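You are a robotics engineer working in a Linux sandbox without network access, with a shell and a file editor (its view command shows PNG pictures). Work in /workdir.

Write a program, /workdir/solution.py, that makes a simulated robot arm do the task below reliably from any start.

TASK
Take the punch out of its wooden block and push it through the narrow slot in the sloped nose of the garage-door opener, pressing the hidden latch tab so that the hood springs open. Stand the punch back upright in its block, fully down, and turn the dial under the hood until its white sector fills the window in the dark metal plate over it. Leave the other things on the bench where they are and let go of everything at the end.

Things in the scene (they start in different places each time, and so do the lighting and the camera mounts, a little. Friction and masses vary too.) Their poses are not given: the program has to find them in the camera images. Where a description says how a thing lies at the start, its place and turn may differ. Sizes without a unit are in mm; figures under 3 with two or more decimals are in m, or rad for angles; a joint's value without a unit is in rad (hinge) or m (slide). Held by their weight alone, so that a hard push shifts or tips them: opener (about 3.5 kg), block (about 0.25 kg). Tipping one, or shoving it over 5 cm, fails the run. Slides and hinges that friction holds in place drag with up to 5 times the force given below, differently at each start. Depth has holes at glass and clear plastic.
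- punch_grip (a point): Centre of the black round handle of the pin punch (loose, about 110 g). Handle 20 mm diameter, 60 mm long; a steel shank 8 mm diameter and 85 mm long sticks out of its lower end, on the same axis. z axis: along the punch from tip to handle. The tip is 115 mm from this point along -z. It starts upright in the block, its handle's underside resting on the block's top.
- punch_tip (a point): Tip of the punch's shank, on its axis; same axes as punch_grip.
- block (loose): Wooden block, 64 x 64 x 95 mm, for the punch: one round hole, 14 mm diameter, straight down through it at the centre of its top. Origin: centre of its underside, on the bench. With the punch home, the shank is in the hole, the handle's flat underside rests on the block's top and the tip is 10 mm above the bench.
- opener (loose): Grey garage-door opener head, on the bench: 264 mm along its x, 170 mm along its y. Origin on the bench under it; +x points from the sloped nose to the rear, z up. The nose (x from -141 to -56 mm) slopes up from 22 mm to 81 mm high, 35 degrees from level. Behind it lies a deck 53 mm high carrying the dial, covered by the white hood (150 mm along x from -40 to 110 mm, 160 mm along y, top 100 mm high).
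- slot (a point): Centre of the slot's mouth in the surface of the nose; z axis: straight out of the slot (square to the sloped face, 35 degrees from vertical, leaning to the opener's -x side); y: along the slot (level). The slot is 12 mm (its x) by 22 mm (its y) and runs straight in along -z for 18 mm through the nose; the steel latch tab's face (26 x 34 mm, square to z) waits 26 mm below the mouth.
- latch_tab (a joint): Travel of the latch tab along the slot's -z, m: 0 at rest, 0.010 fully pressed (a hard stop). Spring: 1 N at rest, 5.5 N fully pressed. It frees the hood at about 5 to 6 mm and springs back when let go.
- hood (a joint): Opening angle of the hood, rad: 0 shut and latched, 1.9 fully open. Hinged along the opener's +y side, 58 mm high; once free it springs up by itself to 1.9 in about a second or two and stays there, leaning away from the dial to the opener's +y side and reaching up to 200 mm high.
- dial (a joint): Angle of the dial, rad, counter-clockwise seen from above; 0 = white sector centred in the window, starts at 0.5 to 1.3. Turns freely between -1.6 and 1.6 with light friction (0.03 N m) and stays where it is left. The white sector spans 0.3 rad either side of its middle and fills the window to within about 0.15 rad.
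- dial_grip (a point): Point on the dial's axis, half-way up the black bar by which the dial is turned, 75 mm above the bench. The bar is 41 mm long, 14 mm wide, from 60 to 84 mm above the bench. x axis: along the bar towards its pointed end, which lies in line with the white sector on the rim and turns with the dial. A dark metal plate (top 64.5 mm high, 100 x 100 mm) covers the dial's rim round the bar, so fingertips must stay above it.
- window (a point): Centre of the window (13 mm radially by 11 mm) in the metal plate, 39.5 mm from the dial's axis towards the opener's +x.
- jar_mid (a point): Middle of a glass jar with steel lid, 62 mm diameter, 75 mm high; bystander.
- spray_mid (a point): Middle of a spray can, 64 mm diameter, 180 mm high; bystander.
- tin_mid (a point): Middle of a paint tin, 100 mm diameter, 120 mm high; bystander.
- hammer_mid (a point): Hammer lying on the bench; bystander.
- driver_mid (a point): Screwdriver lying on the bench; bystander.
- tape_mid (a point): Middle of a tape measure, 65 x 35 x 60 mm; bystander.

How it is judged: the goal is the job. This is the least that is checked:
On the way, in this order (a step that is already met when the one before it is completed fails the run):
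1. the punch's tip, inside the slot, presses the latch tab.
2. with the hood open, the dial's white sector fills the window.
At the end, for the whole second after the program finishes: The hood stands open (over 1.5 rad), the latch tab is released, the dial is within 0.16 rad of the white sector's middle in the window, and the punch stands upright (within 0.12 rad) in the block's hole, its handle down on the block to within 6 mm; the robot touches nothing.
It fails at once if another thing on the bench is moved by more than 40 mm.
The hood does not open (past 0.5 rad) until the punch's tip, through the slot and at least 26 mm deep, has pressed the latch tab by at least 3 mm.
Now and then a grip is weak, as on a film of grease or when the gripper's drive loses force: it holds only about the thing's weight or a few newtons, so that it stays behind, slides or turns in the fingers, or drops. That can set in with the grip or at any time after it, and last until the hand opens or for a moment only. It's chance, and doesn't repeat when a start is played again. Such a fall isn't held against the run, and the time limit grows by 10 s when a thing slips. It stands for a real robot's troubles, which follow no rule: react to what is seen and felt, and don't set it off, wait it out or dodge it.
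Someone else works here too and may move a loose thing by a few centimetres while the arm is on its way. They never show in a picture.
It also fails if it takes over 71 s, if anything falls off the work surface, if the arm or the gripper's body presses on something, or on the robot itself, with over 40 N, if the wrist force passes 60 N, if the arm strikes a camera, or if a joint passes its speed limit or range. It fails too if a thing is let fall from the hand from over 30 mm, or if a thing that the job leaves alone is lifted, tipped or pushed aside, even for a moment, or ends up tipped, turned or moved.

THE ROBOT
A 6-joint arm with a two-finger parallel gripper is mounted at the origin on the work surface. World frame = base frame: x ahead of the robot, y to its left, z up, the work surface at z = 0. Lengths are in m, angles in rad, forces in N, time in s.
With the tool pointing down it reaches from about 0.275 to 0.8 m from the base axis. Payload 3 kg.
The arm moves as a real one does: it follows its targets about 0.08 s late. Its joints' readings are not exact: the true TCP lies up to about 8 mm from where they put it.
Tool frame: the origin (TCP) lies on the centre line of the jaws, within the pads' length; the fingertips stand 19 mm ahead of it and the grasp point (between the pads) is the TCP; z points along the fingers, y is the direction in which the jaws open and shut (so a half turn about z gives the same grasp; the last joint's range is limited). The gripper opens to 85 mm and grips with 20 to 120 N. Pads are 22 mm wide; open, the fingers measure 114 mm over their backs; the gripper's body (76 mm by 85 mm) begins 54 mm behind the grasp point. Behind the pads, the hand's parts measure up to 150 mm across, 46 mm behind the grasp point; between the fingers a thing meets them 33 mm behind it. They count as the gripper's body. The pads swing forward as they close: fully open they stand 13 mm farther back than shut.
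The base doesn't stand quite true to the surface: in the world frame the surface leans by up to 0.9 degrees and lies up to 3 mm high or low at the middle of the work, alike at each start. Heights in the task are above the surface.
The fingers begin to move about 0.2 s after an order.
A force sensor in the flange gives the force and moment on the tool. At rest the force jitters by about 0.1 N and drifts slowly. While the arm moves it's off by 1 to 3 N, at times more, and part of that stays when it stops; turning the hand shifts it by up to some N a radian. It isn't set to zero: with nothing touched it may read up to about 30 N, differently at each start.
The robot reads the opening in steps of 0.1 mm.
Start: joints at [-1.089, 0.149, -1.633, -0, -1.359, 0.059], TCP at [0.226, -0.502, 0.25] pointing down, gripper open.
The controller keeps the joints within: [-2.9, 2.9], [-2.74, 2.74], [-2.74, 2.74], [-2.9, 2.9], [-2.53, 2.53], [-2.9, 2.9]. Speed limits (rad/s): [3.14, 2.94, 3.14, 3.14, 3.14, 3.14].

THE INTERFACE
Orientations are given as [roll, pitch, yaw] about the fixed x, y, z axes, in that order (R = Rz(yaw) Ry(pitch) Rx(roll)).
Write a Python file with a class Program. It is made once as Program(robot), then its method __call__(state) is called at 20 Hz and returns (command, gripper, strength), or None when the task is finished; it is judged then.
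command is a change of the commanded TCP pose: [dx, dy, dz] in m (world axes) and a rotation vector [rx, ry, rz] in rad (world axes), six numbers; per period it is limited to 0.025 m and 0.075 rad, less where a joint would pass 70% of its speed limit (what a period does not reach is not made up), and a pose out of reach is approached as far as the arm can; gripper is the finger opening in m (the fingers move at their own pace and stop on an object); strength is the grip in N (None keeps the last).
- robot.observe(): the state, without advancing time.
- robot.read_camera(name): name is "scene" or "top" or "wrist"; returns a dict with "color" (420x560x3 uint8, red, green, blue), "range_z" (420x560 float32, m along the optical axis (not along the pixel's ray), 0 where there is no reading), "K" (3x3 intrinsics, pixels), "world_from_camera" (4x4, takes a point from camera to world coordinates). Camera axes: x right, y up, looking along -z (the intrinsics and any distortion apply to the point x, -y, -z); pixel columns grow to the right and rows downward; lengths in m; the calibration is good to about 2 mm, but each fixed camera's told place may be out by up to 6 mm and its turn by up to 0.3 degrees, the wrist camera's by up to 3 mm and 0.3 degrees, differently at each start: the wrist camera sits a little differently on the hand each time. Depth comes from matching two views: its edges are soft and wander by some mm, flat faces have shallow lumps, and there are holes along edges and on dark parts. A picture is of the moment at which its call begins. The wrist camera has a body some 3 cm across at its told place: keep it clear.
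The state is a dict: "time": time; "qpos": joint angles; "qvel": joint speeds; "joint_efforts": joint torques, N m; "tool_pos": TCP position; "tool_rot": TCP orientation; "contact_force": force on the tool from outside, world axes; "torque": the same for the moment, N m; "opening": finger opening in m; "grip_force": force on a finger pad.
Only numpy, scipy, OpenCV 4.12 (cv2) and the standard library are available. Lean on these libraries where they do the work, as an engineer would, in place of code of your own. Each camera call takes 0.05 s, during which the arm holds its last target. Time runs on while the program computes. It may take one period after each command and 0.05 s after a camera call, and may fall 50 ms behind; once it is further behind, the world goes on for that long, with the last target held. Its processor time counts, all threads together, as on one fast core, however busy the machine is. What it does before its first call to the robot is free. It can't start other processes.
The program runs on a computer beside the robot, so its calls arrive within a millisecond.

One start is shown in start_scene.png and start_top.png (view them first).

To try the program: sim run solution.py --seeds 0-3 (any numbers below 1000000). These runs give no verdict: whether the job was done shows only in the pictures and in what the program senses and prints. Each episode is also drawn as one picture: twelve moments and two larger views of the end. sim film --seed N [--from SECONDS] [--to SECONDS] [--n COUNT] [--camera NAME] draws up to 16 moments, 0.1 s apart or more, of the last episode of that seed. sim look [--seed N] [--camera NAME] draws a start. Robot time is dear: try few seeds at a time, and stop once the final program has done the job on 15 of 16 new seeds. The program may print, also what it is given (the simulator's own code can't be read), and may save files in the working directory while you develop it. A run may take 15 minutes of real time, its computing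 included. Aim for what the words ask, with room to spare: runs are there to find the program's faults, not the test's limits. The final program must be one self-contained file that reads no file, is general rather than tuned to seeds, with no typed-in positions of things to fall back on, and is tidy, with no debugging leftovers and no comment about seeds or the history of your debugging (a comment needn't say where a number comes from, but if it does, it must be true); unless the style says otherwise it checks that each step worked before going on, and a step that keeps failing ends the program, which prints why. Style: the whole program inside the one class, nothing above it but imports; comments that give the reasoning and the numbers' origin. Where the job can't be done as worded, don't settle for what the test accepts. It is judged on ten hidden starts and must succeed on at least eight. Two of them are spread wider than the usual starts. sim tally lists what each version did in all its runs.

```bash
cd /workdir; ls -la; sim --help; nproc; python3 -V
```

View /workdir/start_scene.png

View /workdir/start_top.png

```text
total 708
drwxr-xr-x  3 agent agent   4096 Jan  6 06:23 .
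drwxr-xr-x 23 root  root    4096 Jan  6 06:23 ..
drwxr-xr-x  2 agent agent   4096 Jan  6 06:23 pics
-rw-r--r--  1 agent agent 385206 Jan  1  1970 start_scene.png
-rw-r--r--  1 agent agent 320695 Jan  1  1970 start_top.png
usage: sim [-h] {run,look,film,tally} ...

positional arguments:
  {run,look,film,tally}

options:
  -h, --help            show this help message and exit
4
Python 3.13.15
```

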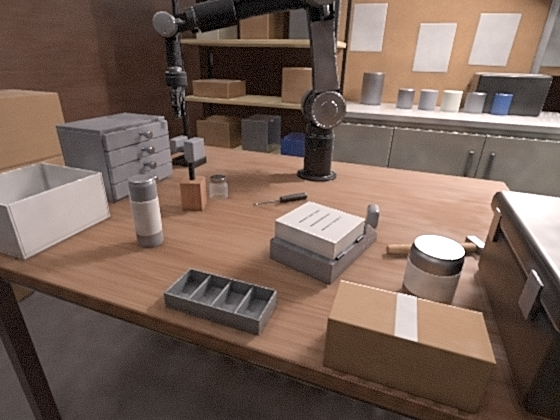

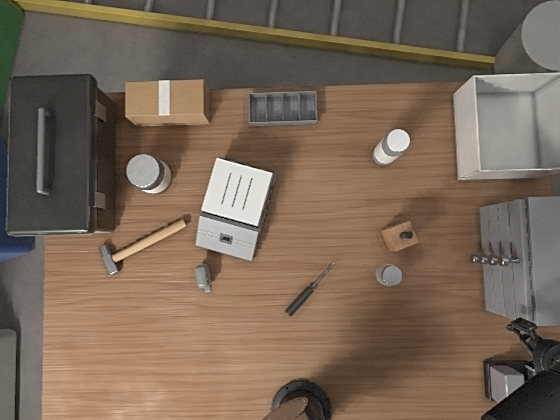

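```bash
cd /workdir; for c in run look film tally; do sim $c --help; done; ls pics; python3 -c "import matplotlib; print(matplotlib.__version__)"; python3 -c "import scipy,numpy,cv2;print(scipy.__version__,numpy.__version__)"
```

```text
usage: sim run [-h] [--seeds SEEDS] [--film] program

positional arguments:
  program

options:
  -h, --help     show this help message and exit
  --seeds SEEDS
  --film
usage: sim look [-h] [--seed SEED] [--camera CAMERA]

options:
  -h, --help       show this help message and exit
  --seed SEED
  --camera CAMERA
usage: sim film [-h] [--seed SEED] [--from START] [--to STOP] [--n N]
                [--camera CAMERA]

options:
  -h, --help       show this help message and exit
  --seed SEED
  --from START
  --to STOP
  --n N
  --camera CAMERA
usage: sim tally [-h] [program]

positional arguments:
  program

options:
  -h, --help  show this help message and exit
1.16.1 2.3.5
Traceback (most recent call last):
  File "<string>", line 1, in <module>
    import matplotlib; print(matplotlib.__version__)
    ^^^^^^^^^^^^^^^^^
ModuleNotFoundError: No module named 'matplotlib'
```

```bash
cd /workdir; mkdir -p data; cat > cap.py <<'E'
import numpy as np, pickle, time, os
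class Program:
    def __init__(s, robot):
        s.r=robot
    def __call__(s, st):
        d={n:s.r.read_camera(n) for n in ('top','scene','wrist')}
        d['top2']=s.r.read_camera('top')
        d['st']=st
        print(st)
        for n in ('top','scene','wrist'): print(n,d[n]['K'],d[n]['world_from_camera'],d[n].keys())
        pickle.dump(d,open('data/cap_%d.pkl'%(time.time()*1000),'wb'))
        return None
E
time sim run cap.py --seeds 0-7 | tail -80; ls data pics
```

```text
     [  0.           0.           1.        ]] [[-0.91194241  0.39282263  0.11853867  0.27183149]
     [-0.4103159  -0.87208355 -0.26666671 -0.56306615]
     [-0.0013771  -0.29182298  0.95647135  0.37353738]
     [ 0.          0.          0.          1.        ]] dict_keys(['color', 'range_z', 'K', 'world_from_camera'])
seed 5: ran (1.5 s)
  peaks (forces smoothed over 0.04 s; joint_speed as a share of its limit): {'wrist_N': 0.02, 'joint_speed': 0.0}
  printed:
    {'time': 0.0, 'qpos': array([-1.08909742e+00,  1.49611072e-01, -1.63353787e+00,  6.51448746e-05,
           -1.35948735e+00,  5.88873033e-02]), 'qvel': array([ 0.0007087 ,  0.00135427, -0.00087801, -0.00134353,  0.00040096,
            0.00024546]), 'joint_efforts': array([ 1.00842755e-01, -3.53798207e+01,  2.00119700e+01, -6.87768261e-01,
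           -7.38914105e-02,  1.26491708e-02]), 'tool_pos': array([ 0.22560265, -0.50135841,  0.24975104]), 'tool_rot': array([-3.14159050e+00,  1.04557513e-03, -1.14799842e+00]), 'contact_force': array([ 1.69144444, -9.30795572, -1.86646823]), 'torque': array([-0.6445773 , -0.06911148, -0.24720312]), 'grip_force': 0.0, 'opening': 0.08536200000000001}
    top [[428.39368376   0.         276.15455482]
     [  0.         428.39368376 213.65924076]
     [  0.           0.           1.        ]] [[-0.0069191   0.99565367 -0.09287565  0.43815276]
     [-0.99989132 -0.00567947  0.01360484  0.0489241 ]
     [ 0.01301822  0.09295969  0.99558476  1.26041408]
     [ 0.          0.          0.          1.        ]] dict_keys(['color', 'range_z', 'K', 'world_from_camera'])
    scene [[330.61686922   0.         277.08678605]
     [  0.         330.61686922 209.04755556]
     [  0.           0.           1.        ]] [[-0.35773828 -0.34435897  0.86800934  1.33014725]
     [ 0.9337815  -0.12326992  0.33594141  0.32711307]
     [-0.008685    0.93071017  0.36565441  0.43889514]
     [ 0.          0.          0.          1.        ]] dict_keys(['color', 'range_z', 'K', 'world_from_camera'])
    wrist [[416.89027264   0.         281.01851081]
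     [  0.         416.89027264 214.03253256]
     [  0.           0.           1.        ]] [[-0.91194241  0.39282263  0.11853867  0.27183737]
     [-0.4103159  -0.87208355 -0.26666671 -0.56306631]
     [-0.0013771  -0.29182298  0.95647135  0.37353485]
     [ 0.          0.          0.          1.        ]] dict_keys(['color', 'range_z', 'K', 'world_from_camera'])
seed 6: ran (1.5 s)
  peaks (forces smoothed over 0.04 s; joint_speed as a share of its limit): {'wrist_N': 0.02, 'joint_speed': 0.0}
  printed:
    {'time': 0.0, 'qpos': array([-1.08911204e+00,  1.49609514e-01, -1.63353821e+00,  7.55414381e-05,
           -1.35950460e+00,  5.89108409e-02]), 'qvel': array([-0.00038934,  0.00109311, -0.00011943, -0.00084717, -0.0004487 ,
            0.00068909]), 'joint_efforts': array([ 8.96710984e-02, -3.53327420e+01,  2.00437298e+01, -6.74788233e-01,
           -1.61145482e-02,  1.21475876e-02]), 'tool_pos': array([ 0.22559553, -0.50135555,  0.24975121]), 'tool_rot': array([-3.14158133e+00,  1.06218450e-03, -1.14803876e+00]), 'contact_force': array([-4.02404831, 10.68198656,  1.16355271]), 'torque': array([ 0.32335861,  0.15282853, -0.33531347]), 'grip_force': 0.0, 'opening': 0.08536200000000001}
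    top [[428.39368376   0.         276.15455482]
     [  0.         428.39368376 213.65924076]
     [  0.           0.           1.        ]] [[ 0.01839863  0.99253303 -0.12058055  0.43001477]
     [-0.99962447  0.02071014  0.0179446   0.05358421]
     [ 0.02030784  0.12020512  0.99254134  1.22708559]
     [ 0.          0.          0.          1.        ]] dict_keys(['color', 'range_z', 'K', 'world_from_camera'])
    scene [[330.61686922   0.         277.08678605]
     [  0.         330.61686922 209.04755556]
     [  0.           0.           1.        ]] [[-0.35340845 -0.36639746  0.86072956  1.32001652]
     [ 0.93544342 -0.14523688  0.32226055  0.33394539]
     [ 0.00693423  0.9190534   0.39407203  0.44721402]
     [ 0.          0.          0.          1.        ]] dict_keys(['color', 'range_z', 'K', 'world_from_camera'])
    wrist [[416.89027264   0.         281.01851081]
     [  0.         416.89027264 214.03253256]
     [  0.           0.           1.        ]] [[-0.91194241  0.39282263  0.11853867  0.27183346]
     [-0.4103159  -0.87208355 -0.26666671 -0.56306594]
     [-0.0013771  -0.29182298  0.95647135  0.37353772]
     [ 0.          0.          0.          1.        ]] dict_keys(['color', 'range_z', 'K', 'world_from_camera'])
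seed 7: ran (1.5 s)
  peaks (forces smoothed over 0.04 s; joint_speed as a share of its limit): {'wrist_N': 0.02, 'joint_speed': 0.0}
  printed:
    {'time': 0.0, 'qpos': array([-1.08910857e+00,  1.49621454e-01, -1.63354024e+00,  6.15019615e-05,
           -1.35948907e+00,  5.88903753e-02]), 'qvel': array([-1.97622784e-04, -2.12506114e-05, -1.47587785e-04, -1.53352201e-05,
            1.10519212e-03, -5.14640448e-04]), 'joint_efforts': array([  0.09743895, -35.30201142,  20.02163748,  -0.64879435,
            -0.06308508,  -0.03794578]), 'tool_pos': array([ 0.22559529, -0.50135984,  0.24974435]), 'tool_rot': array([ 3.14159039e+00,  1.05981191e-03, -1.14801188e+00]), 'contact_force': array([ 2.26431294, -7.4837317 ,  0.79192971]), 'torque': array([-0.17022618, -0.06403762, -0.08429622]), 'grip_force': 0.0, 'opening': 0.08536200000000001}
    top [[428.39368376   0.         276.15455482]
     [  0.         428.39368376 213.65924076]
     [  0.           0.           1.        ]] [[ 0.02977028  0.99247951 -0.11873563  0.41921148]
     [-0.99953787  0.02882847 -0.00964208  0.0489102 ]
     [-0.0061466   0.1189678   0.99287909  1.23738884]
     [ 0.          0.          0.          1.        ]] dict_keys(['color', 'range_z', 'K', 'world_from_camera'])
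    scene [[330.61686922   0.         277.08678605]
     [  0.         330.61686922 209.04755556]
     [  0.           0.           1.        ]] [[-0.33782362 -0.37209689  0.86453404  1.29316831]
     [ 0.94069454 -0.10310316  0.32320818  0.3122223 ]
     [-0.03112857  0.9224498   0.3848602   0.41756403]
     [ 0.          0.          0.          1.        ]] dict_keys(['color', 'range_z', 'K', 'world_from_camera'])
    wrist [[416.89027264   0.         281.01851081]
     [  0.         416.89027264 214.03253256]
     [  0.           0.           1.        ]] [[-0.91194241  0.39282263  0.11853867  0.27183044]
     [-0.4103159  -0.87208355 -0.26666671 -0.56306601]
     [-0.0013771  -0.29182298  0.95647135  0.37353829]
     [ 0.          0.          0.          1.        ]] dict_keys(['color', 'range_z', 'K', 'world_from_camera'])
8 run
data:
cap_1799216642783.pkl
cap_1799216642935.pkl
cap_1799216643464.pkl
cap_1799216643670.pkl
cap_1799216652967.pkl
cap_1799216652975.pkl
cap_1799216653429.pkl
cap_1799216653431.pkl

pics:

real	0m21.268s
user	0m0.062s
sys	0m0.027s
```

```bash
cd /workdir; cat > v.py <<'E'
import numpy as np,cv2,pickle,glob
def cloud(c):
    K=c['K'];T=c['world_from_camera'];z=c['range_z'];v,u=np.indices(z.shape)
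    p=np.stack([(u-K[0,2])/K[0,0]*z,-(v-K[1,2])/K[1,1]*z,-z],-1)
    return p@T[:3,:3].T+T[:3,3]
def hm(c,lo=-.01,hi=.2):
    P=cloud(c);im=cv2.applyColorMap(np.clip((P[...,2]-lo)/(hi-lo)*255,0,255).astype('u1'),cv2.COLORMAP_TURBO);im[c['range_z']==0]=0;return im
if __name__=='__main__':
    D=[pickle.load(open(f,'rb')) for f in sorted(glob.glob('data/cap*'))]
    cv2.imwrite('a.png',np.vstack([np.hstack([d['top']['color'][...,::-1] for d in D[i:i+3]+[D[0]]*(3-len(D[i:i+3]))]) for i in (0,3,6)]))
    cv2.imwrite('b.png',np.vstack([np.hstack([hm(d['top']) for d in D[i:i+3]+[D[0]]*(3-len(D[i:i+3]))]) for i in (0,3,6)]))
    d=D[0]
    cv2.imwrite('c.png',np.vstack([np.hstack([d[n]['color'][...,::-1] for n in ('scene','wrist')]),np.hstack([hm(d[n]) for n in ('scene','wrist')])]))
E
python3 v.py
```

View /workdir/a.png

View /workdir/b.png

View /workdir/c.png

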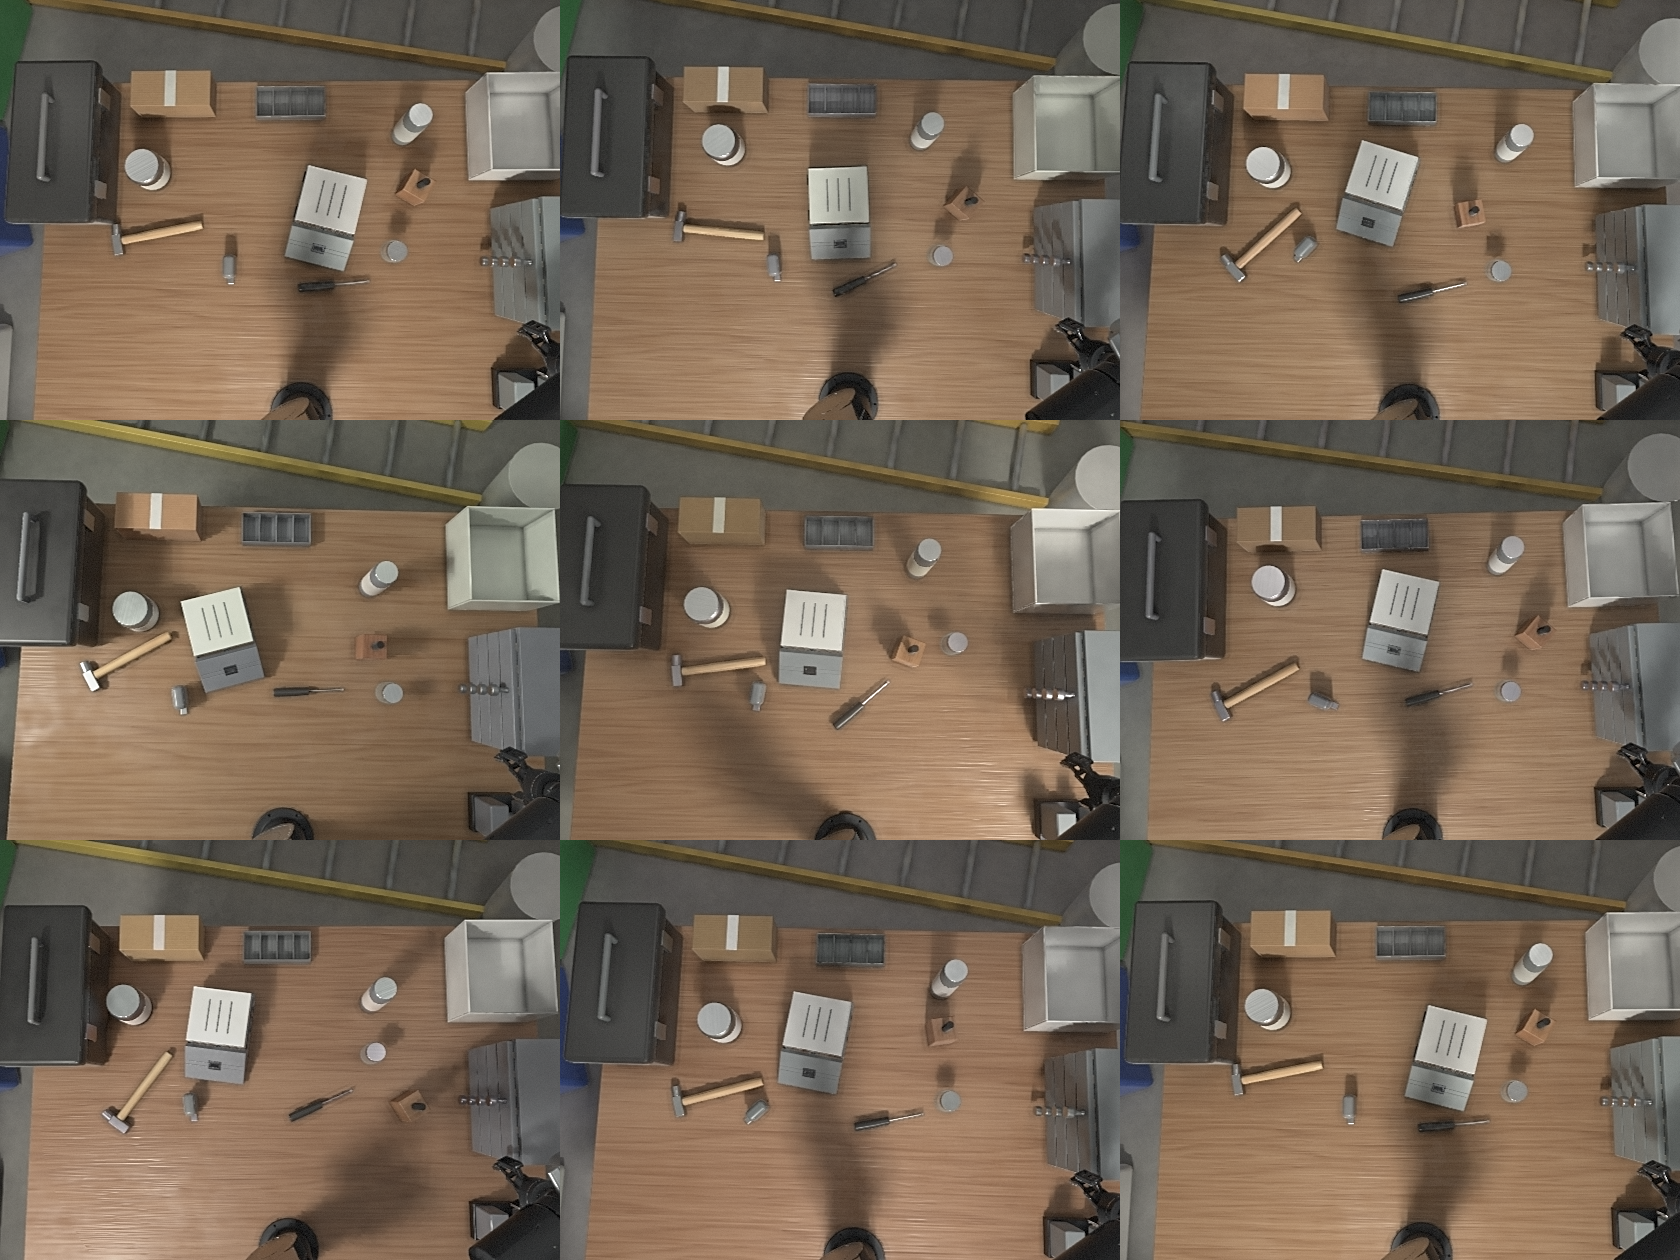

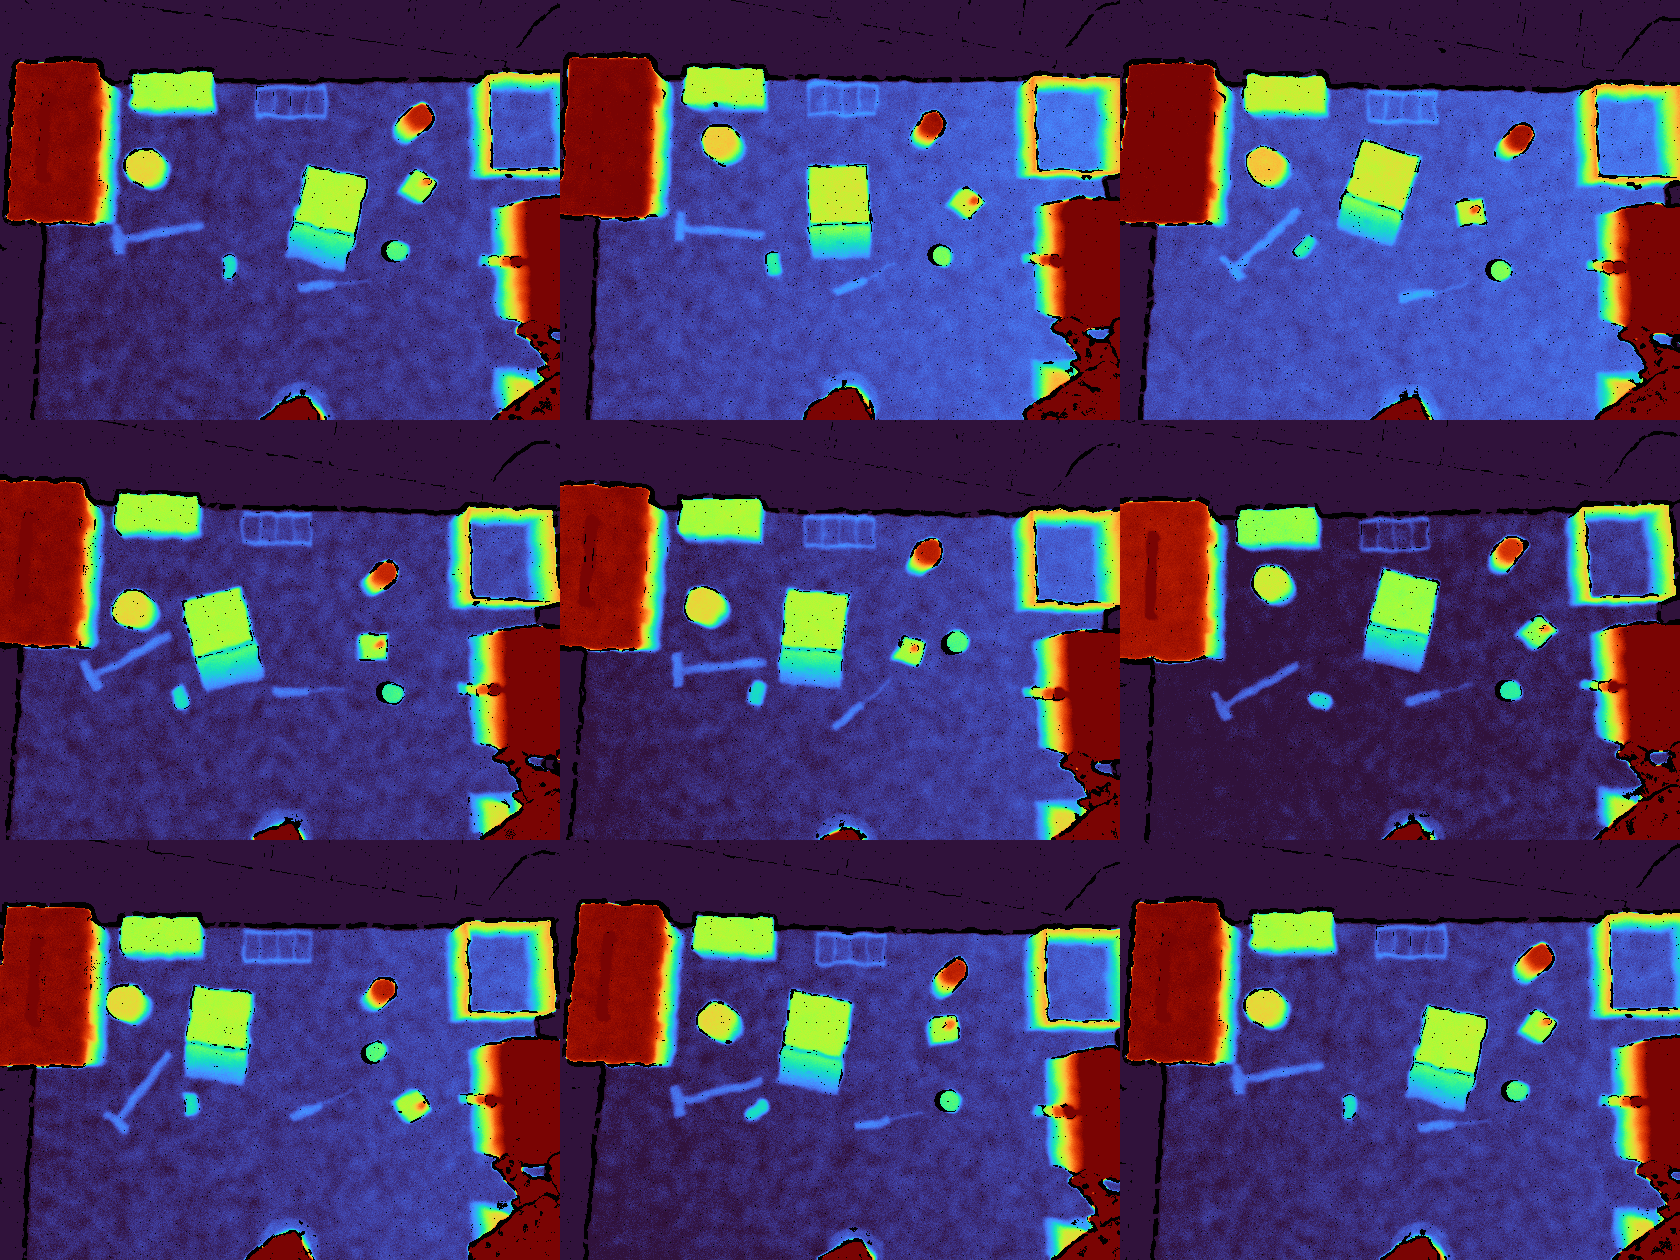

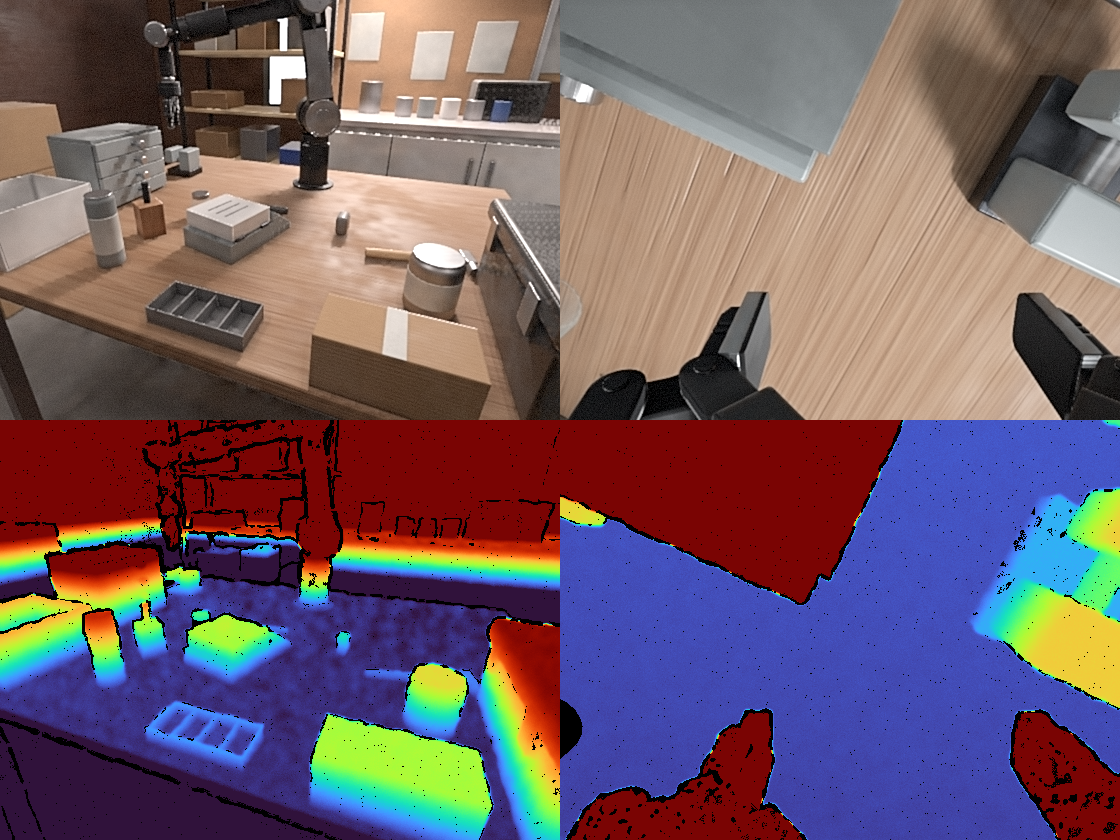

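```bash
cd /workdir; cat > ex1.py <<'E'
import numpy as np, cv2, pickle, time
from scipy.spatial.transform import Rotation as Rot
def cloud(c):
    K=c['K'];T=c['world_from_camera'];z=c['range_z'];v,u=np.indices(z.shape)
    p=np.stack([(u-K[0,2])/K[0,0]*z,-(v-K[1,2])/K[1,1]*z,-z],-1)
    return p@T[:3,:3].T+T[:3,3]
def coarse(c):
    P=cloud(c); ok=c['range_z']>0
    Q=P[::4,::4][ok[::4,::4]]; Q=Q[(abs(Q[:,2])<.03)]
    A=np.c_[Q[:,:2],np.ones(len(Q))];k=np.ones(len(Q),bool)
    for t in (.012,.007,.005,.005):
        pl=np.linalg.lstsq(A[k],Q[k,2],rcond=None)[0];k=abs(A@pl-Q[:,2])<t
    H=P[...,2]-P[...,:2]@pl[:2]-pl[2]
    m=(ok&(H>.086)&(H<.112)).astype('u1')
    m=cv2.morphologyEx(m,cv2.MORPH_OPEN,np.ones((2,2)))
    n,L,S,_=cv2.connectedComponentsWithStats(m)
    hsv=cv2.cvtColor(c['color'],cv2.COLOR_RGB2HSV)
    out={'pl':pl}
    for i in range(1,n):
        if S[i,4]<100: continue
        q=P[L==i][:,:2].astype('f4');(cx,cy),(w,h),a=cv2.minAreaRect(q*1000)
        cc=np.array([cx,cy])/1000;sat=np.median(hsv[L==i][:,1])
        #print(i,cc.round(3),round(w),round(h),round(a),sat,S[i,4],np.median(H[L==i]).round(4))
        if 135<min(w,h) and max(w,h)<190 and S[i,4]>2000:
            best=[]
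            for k in range(4):
                y=np.radians(a)+k*np.pi/2;e=np.array([np.cos(y),np.sin(y)]);d=P[...,:2]-cc
                x=d@e+.035;yy=d@[-e[1],e[0]];s=ok&(x>-.13)&(x<-.065)&(abs(yy)<.07)
                best.append((np.mean(abs(H[s]-(.022+(x[s]+.141)*.7))),(y+np.pi)%(2*np.pi)-np.pi))
            y=min(best)[1];out['op']=(cc-.035*np.array([np.cos(y),np.sin(y)]),y,min(best)[0],w,h)
        if 50<min(w,h) and max(w,h)<85 and sat>70: out['bl']=(cc,w,h,sat)
    return out
def down(yaw): return Rot.from_euler('xyz',[np.pi,0,yaw])
class Program:
    def __init__(s, robot):
        s.r=robot;s.g=s.run();s.open=.085;s.log=[];s.pics={}
    def __call__(s, st):
        s.st=st;s.log.append(dict(st))
        try: c=next(s.g)
        except StopIteration:
            pickle.dump((s.log,s.pics),open('data/ex1_%d.pkl'%(time.time()*1000),'wb'));return None
        s.log[-1]['cmd']=c
        return c,s.open,60
    def move(s,p,R,v=.3,w=1.):
        p0,R0=s.p.copy(),s.R;rv=(R*R0.inv()).as_rotvec();p=np.array(p)
        n=int(max(np.linalg.norm(p-p0)/v,np.linalg.norm(rv)/w,.2)*1.57*20)+1
        f=np.diff((1-np.cos(np.linspace(0,np.pi,n+1)))/2)
        for d in f: yield np.r_[(p-p0)*d,rv*d]
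        s.p,s.R=p,R
        yield from s.wait(6)
        print('err',(s.st['tool_pos']-p).round(4),(Rot.from_euler('xyz',s.st['tool_rot'])*R.inv()).as_rotvec().round(4),s.st['qpos'].round(2),s.st['time'])
    def wait(s,n):
        for _ in range(n): yield np.zeros(6)
    def pic(s,n,cam='wrist'): s.pics[n]=(s.r.read_camera(cam),s.st)
    def run(s):
        s.p=s.st['tool_pos'].copy();s.R=Rot.from_euler('xyz',s.st['tool_rot'])
        s.pic('top','top');s.pic('start');o=coarse(s.pics['top'][0]);print(o)
        b=o['bl'][0];op,y=o['op'][:2]
        yield from s.move([.3,-.3,.3],down(-.9))
        yield from s.move([*b,.26],down(-.9));s.pic('b1')
        yield from s.move([*b,.19],down(-.9));s.pic('b2')
        yield from s.move([*b,.13],down(-.9));s.pic('b3')
        s.open=.0
        yield from s.wait(24);s.pic('b4')
        yield from s.move([*b,.235],down(-.9));s.pic('b5')
        yield from s.move([*b,.28],down(-.9));s.pic('b6')
        Ro=Rot.from_euler('z',y);a=np.radians(35)
        n=Ro.apply([-np.sin(a),0,np.cos(a)]);sl=np.r_[op,0]+Ro.apply([-.0985,0,.0515])
        R=Ro*Rot.from_euler('y',-a)*down(-np.pi/2)
        yield from s.move(sl+n*.2+[0,0,.03],R);s.pic('s1')
        yield from s.move(sl+n*.16,R);s.pic('s2')
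        yield from s.move(sl+n*.135,R);s.pic('s3');s.pic('top3','top');s.pic('scene3','scene')
E
python3 -c "
from ex1 import *
import glob
for f in sorted(glob.glob('data/cap*')): print(coarse(pickle.load(open(f,'rb'))['top']))"
sim run ex1.py --seeds 0; ls pics
```

```text
{'pl': array([ 0.00282252, -0.00657454, -0.00179956])}
{'pl': array([ 0.00075478, -0.01158777,  0.00785741])}
{'pl': array([-0.00030492, -0.00784536,  0.01050822])}
{'pl': array([ 0.00216729, -0.0032276 , -0.00237225])}
{'pl': array([ 0.00420431, -0.01027202, -0.00187382])}
{'pl': array([ 0.00108862, -0.0068522 , -0.0083433 ])}
{'pl': array([ 0.00213854, -0.00758604, -0.00025203])}
{'pl': array([ 0.00616987, -0.00794716, -0.00413624])}
seed 0: stopped at 0.10 s: the program stopped with an error, or used up its computing time (0.1 s)
  peaks (forces smoothed over 0.04 s; joint_speed as a share of its limit): {'wrist_N': 0.01, 'joint_speed': 0.0}
  printed:
    Traceback (most recent call last):
      File "/workdir/ex1.py", line 39, in __call__
        try: c=next(s.g)
               ~~~~^^^^^
      File "/workdir/ex1.py", line 58, in run
        b=o['bl'][0];op,y=o['op'][:2]
          ~^^^^^^
    KeyError: 'bl'
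    {'pl': array([-0.00030492, -0.00784536,  0.01050822])}
1 run
```

```bash
cd /workdir; sed -i 's/#print(i,cc/print(i,cc/' ex1.py; python3 -c "
from ex1 import *
import glob
for f in sorted(glob.glob('data/cap*'))[:3]: print(coarse(pickle.load(open(f,'rb'))['top']))"; sed -i 's/ print(i,cc/ #print(i,cc/' ex1.py
```

```text
1 [0.737 0.196] 648 217 46 101.0 2634 0.0992
2 [ 0.713 -0.302] 101 880 33 14.0 237 0.0927
3 [ 0.589 -0.29 ] 204 703 42 29.0 386 0.104
6 [0.573 0.337] 635 161 50 67.0 261 0.0925
10 [0.653 0.394] 32 88 54 56.0 148 0.0937
11 [ 0.534 -0.068] 159 254 75 14.0 3211 0.1005
12 [ 0.522 -0.162] 69 439 33 109.0 435 0.0944
18 [0.551 0.537] 20 65 66 78.0 103 0.0915
19 [ 0.439 -0.261] 119 592 13 23.0 256 0.105
21 [ 0.413 -0.265] 601 122 75 18.0 256 0.1033
22 [ 0.241 -0.26 ] 710 68 63 15.0 217 0.105
{'pl': array([ 0.00282252, -0.00657454, -0.00179956])}
1 [0.745 0.198] 618 210 48 92.0 2575 0.0989
2 [ 0.707 -0.334] 287 844 15 20.0 812 0.1003
4 [ 0.601 -0.287] 204 677 40 34.0 352 0.1048
5 [0.727 0.524] 224 10 0 79.0 292 0.0923
9 [0.704 0.332] 30 87 51 60.0 142 0.0918
12 [0.56  0.027] 198 156 1 17.0 2995 0.0997
24 [ 0.506 -0.17 ] 68 419 22 98.0 337 0.0954
25 [ 0.45  -0.256] 125 575 10 34.0 195 0.1057
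27 [ 0.42  -0.274] 618 116 72 24.0 219 0.1039
28 [ 0.256 -0.258] 717 72 61 17.0 196 0.1063
{'pl': array([ 0.00075478, -0.01158777,  0.00785741])}
1 [0.734 0.201] 637 209 45 100.0 2497 0.0988
3 [ 0.695 -0.324] 289 862 16 10.0 786 0.099
4 [ 0.617 -0.254] 124 697 41 36.0 273 0.1043
6 [0.572 0.34 ] 623 164 50 64.0 304 0.0925
7 [0.592 0.095] 161 285 77 9.0 2988 0.0997
10 [ 0.684 -0.482] 84 33 23 34.0 144 0.1027
11 [0.661 0.373] 37 92 55 34.5 152 0.0924
25 [0.561 0.527] 15 71 75 72.0 103 0.0913
26 [ 0.519 -0.067] 67 279 23 102.0 349 0.0936
27 [ 0.439 -0.252] 117 591 12 39.0 212 0.1052
29 [ 0.331 -0.528] 121 15 4 27.0 195 0.1049
30 [ 0.251 -0.243] 687 63 63 15.0 165 0.1075
{'pl': array([-0.00030492, -0.00784536,  0.01050822])}
```

```bash
cd /workdir; sed -i 's/m=cv2.morphologyEx(m,cv2.MORPH_OPEN,np.ones((2,2)))/m=cv2.medianBlur(m,3)\&m/' ex1.py; python3 -c "
from ex1 import *
import glob
for f in sorted(glob.glob('data/cap*')): print(coarse(pickle.load(open(f,'rb'))['top']))"
```

```text
{'pl': array([ 0.00282252, -0.00657454, -0.00179956]), 'op': (array([ 0.55094637, -0.07074648]), np.float64(-0.2415167529371054), np.float64(0.0033064361390402223), 160.09849548339844, 154.5873260498047), 'bl': (array([ 0.6215708 , -0.31350751]), 61.004188537597656, 66.8375244140625, np.float64(108.0))}
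{'pl': array([ 0.00075478, -0.01158777,  0.00785741]), 'op': (array([0.5533765 , 0.02922186]), np.float64(0.019542839920138277), np.float64(0.0026618049903106237), 149.52381896972656, 158.21954345703125), 'bl': (array([ 0.57217645, -0.31972498]), 60.024085998535156, 58.18513107299805, np.float64(97.0))}
{'pl': array([-0.00030492, -0.00784536,  0.01050822]), 'op': (array([0.62640816, 0.09233246]), np.float64(-0.3078052293141589), np.float64(0.0029152535573183833), 157.54837036132812, 149.22508239746094), 'bl': (array([ 0.56127032, -0.15839685]), 55.52890396118164, 61.956966400146484, np.float64(102.0))}
{'pl': array([ 0.00216729, -0.0032276 , -0.00237225]), 'op': (array([0.55358116, 0.18259374]), np.float64(0.29455220788646175), np.float64(0.0025786540498707153), 148.64080810546875, 160.0085906982422), 'bl': (array([ 0.52774103, -0.22656332]), 59.40082931518555, 62.83354568481445, np.float64(108.0))}
{'pl': array([ 0.00420431, -0.01027202, -0.00187382]), 'op': (array([0.57078297, 0.09404136]), np.float64(-0.04784089266413005), np.float64(0.002393484311802562), 163.92343139648438, 147.63771057128906), 'bl': (array([ 0.52820935, -0.16517047]), 60.29955291748047, 60.482086181640625, np.float64(107.0))}
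{'pl': array([ 0.00108862, -0.0068522 , -0.0083433 ]), 'op': (array([0.62401302, 0.01664304]), np.float64(-0.2713633319058424), np.float64(0.002965265630736837), 161.2071990966797, 150.2239227294922), 'bl': (array([ 0.56627649, -0.35884146]), 57.54239273071289, 65.21832275390625, np.float64(103.0))}
{'pl': array([ 0.00213854, -0.00758604, -0.00025203]), 'op': (array([0.61587668, 0.19572977]), np.float64(-0.12187450728140448), np.float64(0.0032856965926164705), 161.62063598632812, 150.74705505371094), 'bl': (array([ 0.40363437, -0.33620102]), 63.868202209472656, 66.13756561279297, np.float64(96.0))}
{'pl': array([ 0.00616987, -0.00794716, -0.00413624]), 'op': (array([0.6031752 , 0.11881784]), np.float64(-0.1243447223505072), np.float64(0.0026151826199707637), 163.21371459960938, 155.0701141357422), 'bl': (array([ 0.63366498, -0.22974527]), 60.8114128112793, 65.18867492675781, np.float64(94.0))}
```

```bash
cd /workdir; python3 - <<'E'
s=open('ex1.py').read()
s=s.replace("s.pic('b1')\n","s.pic('b1')\n        c=s.pics['b1'][0];P=cloud(c);m=(c['range_z']>0)&(np.linalg.norm(P[...,:2]-b,axis=2)<.03)&(P[...,2]>.143)&(P[...,2]<.165);b=P[m][:,:2].mean(0);print(b,m.sum())\n")
open('ex1.py','w').write(s)
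E
sim run ex1.py --seeds 0; ls pics data
cat > show.py <<'E'
import sys,glob,pickle,cv2,numpy as np
from v import *
f=sys.argv[1] if sys.argv[1]!='last' else sorted(glob.glob('data/ex*'))[-1]
log,pics=pickle.load(open(f,'rb'))
ns=sys.argv[2:]
ims=[np.vstack([pics[n][0]['color'][...,::-1],hm(pics[n][0],0,.25)]) for n in ns]
cv2.imwrite('a.png',np.hstack(ims))
E
python3 show.py last b1 b2 b3; cp a.png b.png; python3 show.py last b4 b5 b6; cp a.png c.png;python3 show.py last s1 s2 s3
```

View /workdir/b.png

View /workdir/c.png

View /workdir/a.png

```text
seed 0: ran (12.85 s)
  peaks (forces smoothed over 0.04 s; joint_speed as a share of its limit): {'wrist_N': 5.21, 'joint_speed': 0.69}
  printed:
    {'pl': array([-0.00030492, -0.00784536,  0.01050822]), 'op': (array([0.62640816, 0.09233246]), np.float64(-0.3078052293141589), np.float64(0.0029152535573183833), 157.54837036132812, 149.22508239746094), 'bl': (array([ 0.56127032, -0.15839685]), 55.52890396118164, 61.956966400146484, np.float64(102.0))}
    err [ 0.0004 -0.0002  0.0014] [-0.0022 -0.0027  0.0005] [-0.71 -0.21 -1.88  0.   -1.47  0.19] 1.6
    err [-0.0004  0.0006 -0.0004] [0.0004 0.0015 0.0006] [-0.22  0.23 -1.52  0.   -1.39  0.68] 3.5
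    [ 0.56125533 -0.16134218] 1087
    err [0.0024 0.0015 0.002 ] [-0.0008 -0.0039  0.0021] [-0.22  0.28 -1.6   0.   -1.26  0.68] 4.25
    err [-0.001  -0.0001 -0.0008] [-0.0007  0.0024 -0.0001] [-0.22  0.34 -1.66 -0.   -1.14  0.68] 4.95
    err [ 0.0016 -0.0007  0.0028] [-0.0027 -0.0063  0.0003] [-0.22  0.24 -1.55 -0.   -1.34  0.68] 7.1
    err [ 0.0002 -0.0004  0.0003] [-0.0013 -0.0001  0.0002] [-0.22  0.22 -1.49 -0.   -1.43  0.68] 7.8
    err [ 0.0012 -0.0018  0.0026] [ 0.0046 -0.0004 -0.0021] [ 0.74 -0.43 -2.32 -0.63 -1.01  2.9 ] 10.0
    err [ 0.0023 -0.0088  0.0042] [-0.0008  0.0204  0.0155] [ 0.65 -0.31 -2.37 -0.66 -0.83  2.9 ] 10.7
    err [ 0.0047 -0.0124  0.0071] [0.0038 0.0202 0.0136] [ 0.6  -0.26 -2.36 -0.68 -0.76  2.9 ] 11.4
seed 0 drawn, picture: /workdir/pics/film_10_0.png
1 run
data:
cap_1799216642783.pkl
cap_1799216642935.pkl
cap_1799216643464.pkl
cap_1799216643670.pkl
cap_1799216652967.pkl
cap_1799216652975.pkl
cap_1799216653429.pkl
cap_1799216653431.pkl
ex1_1799216849225.pkl

pics:
film_10_0.png
```

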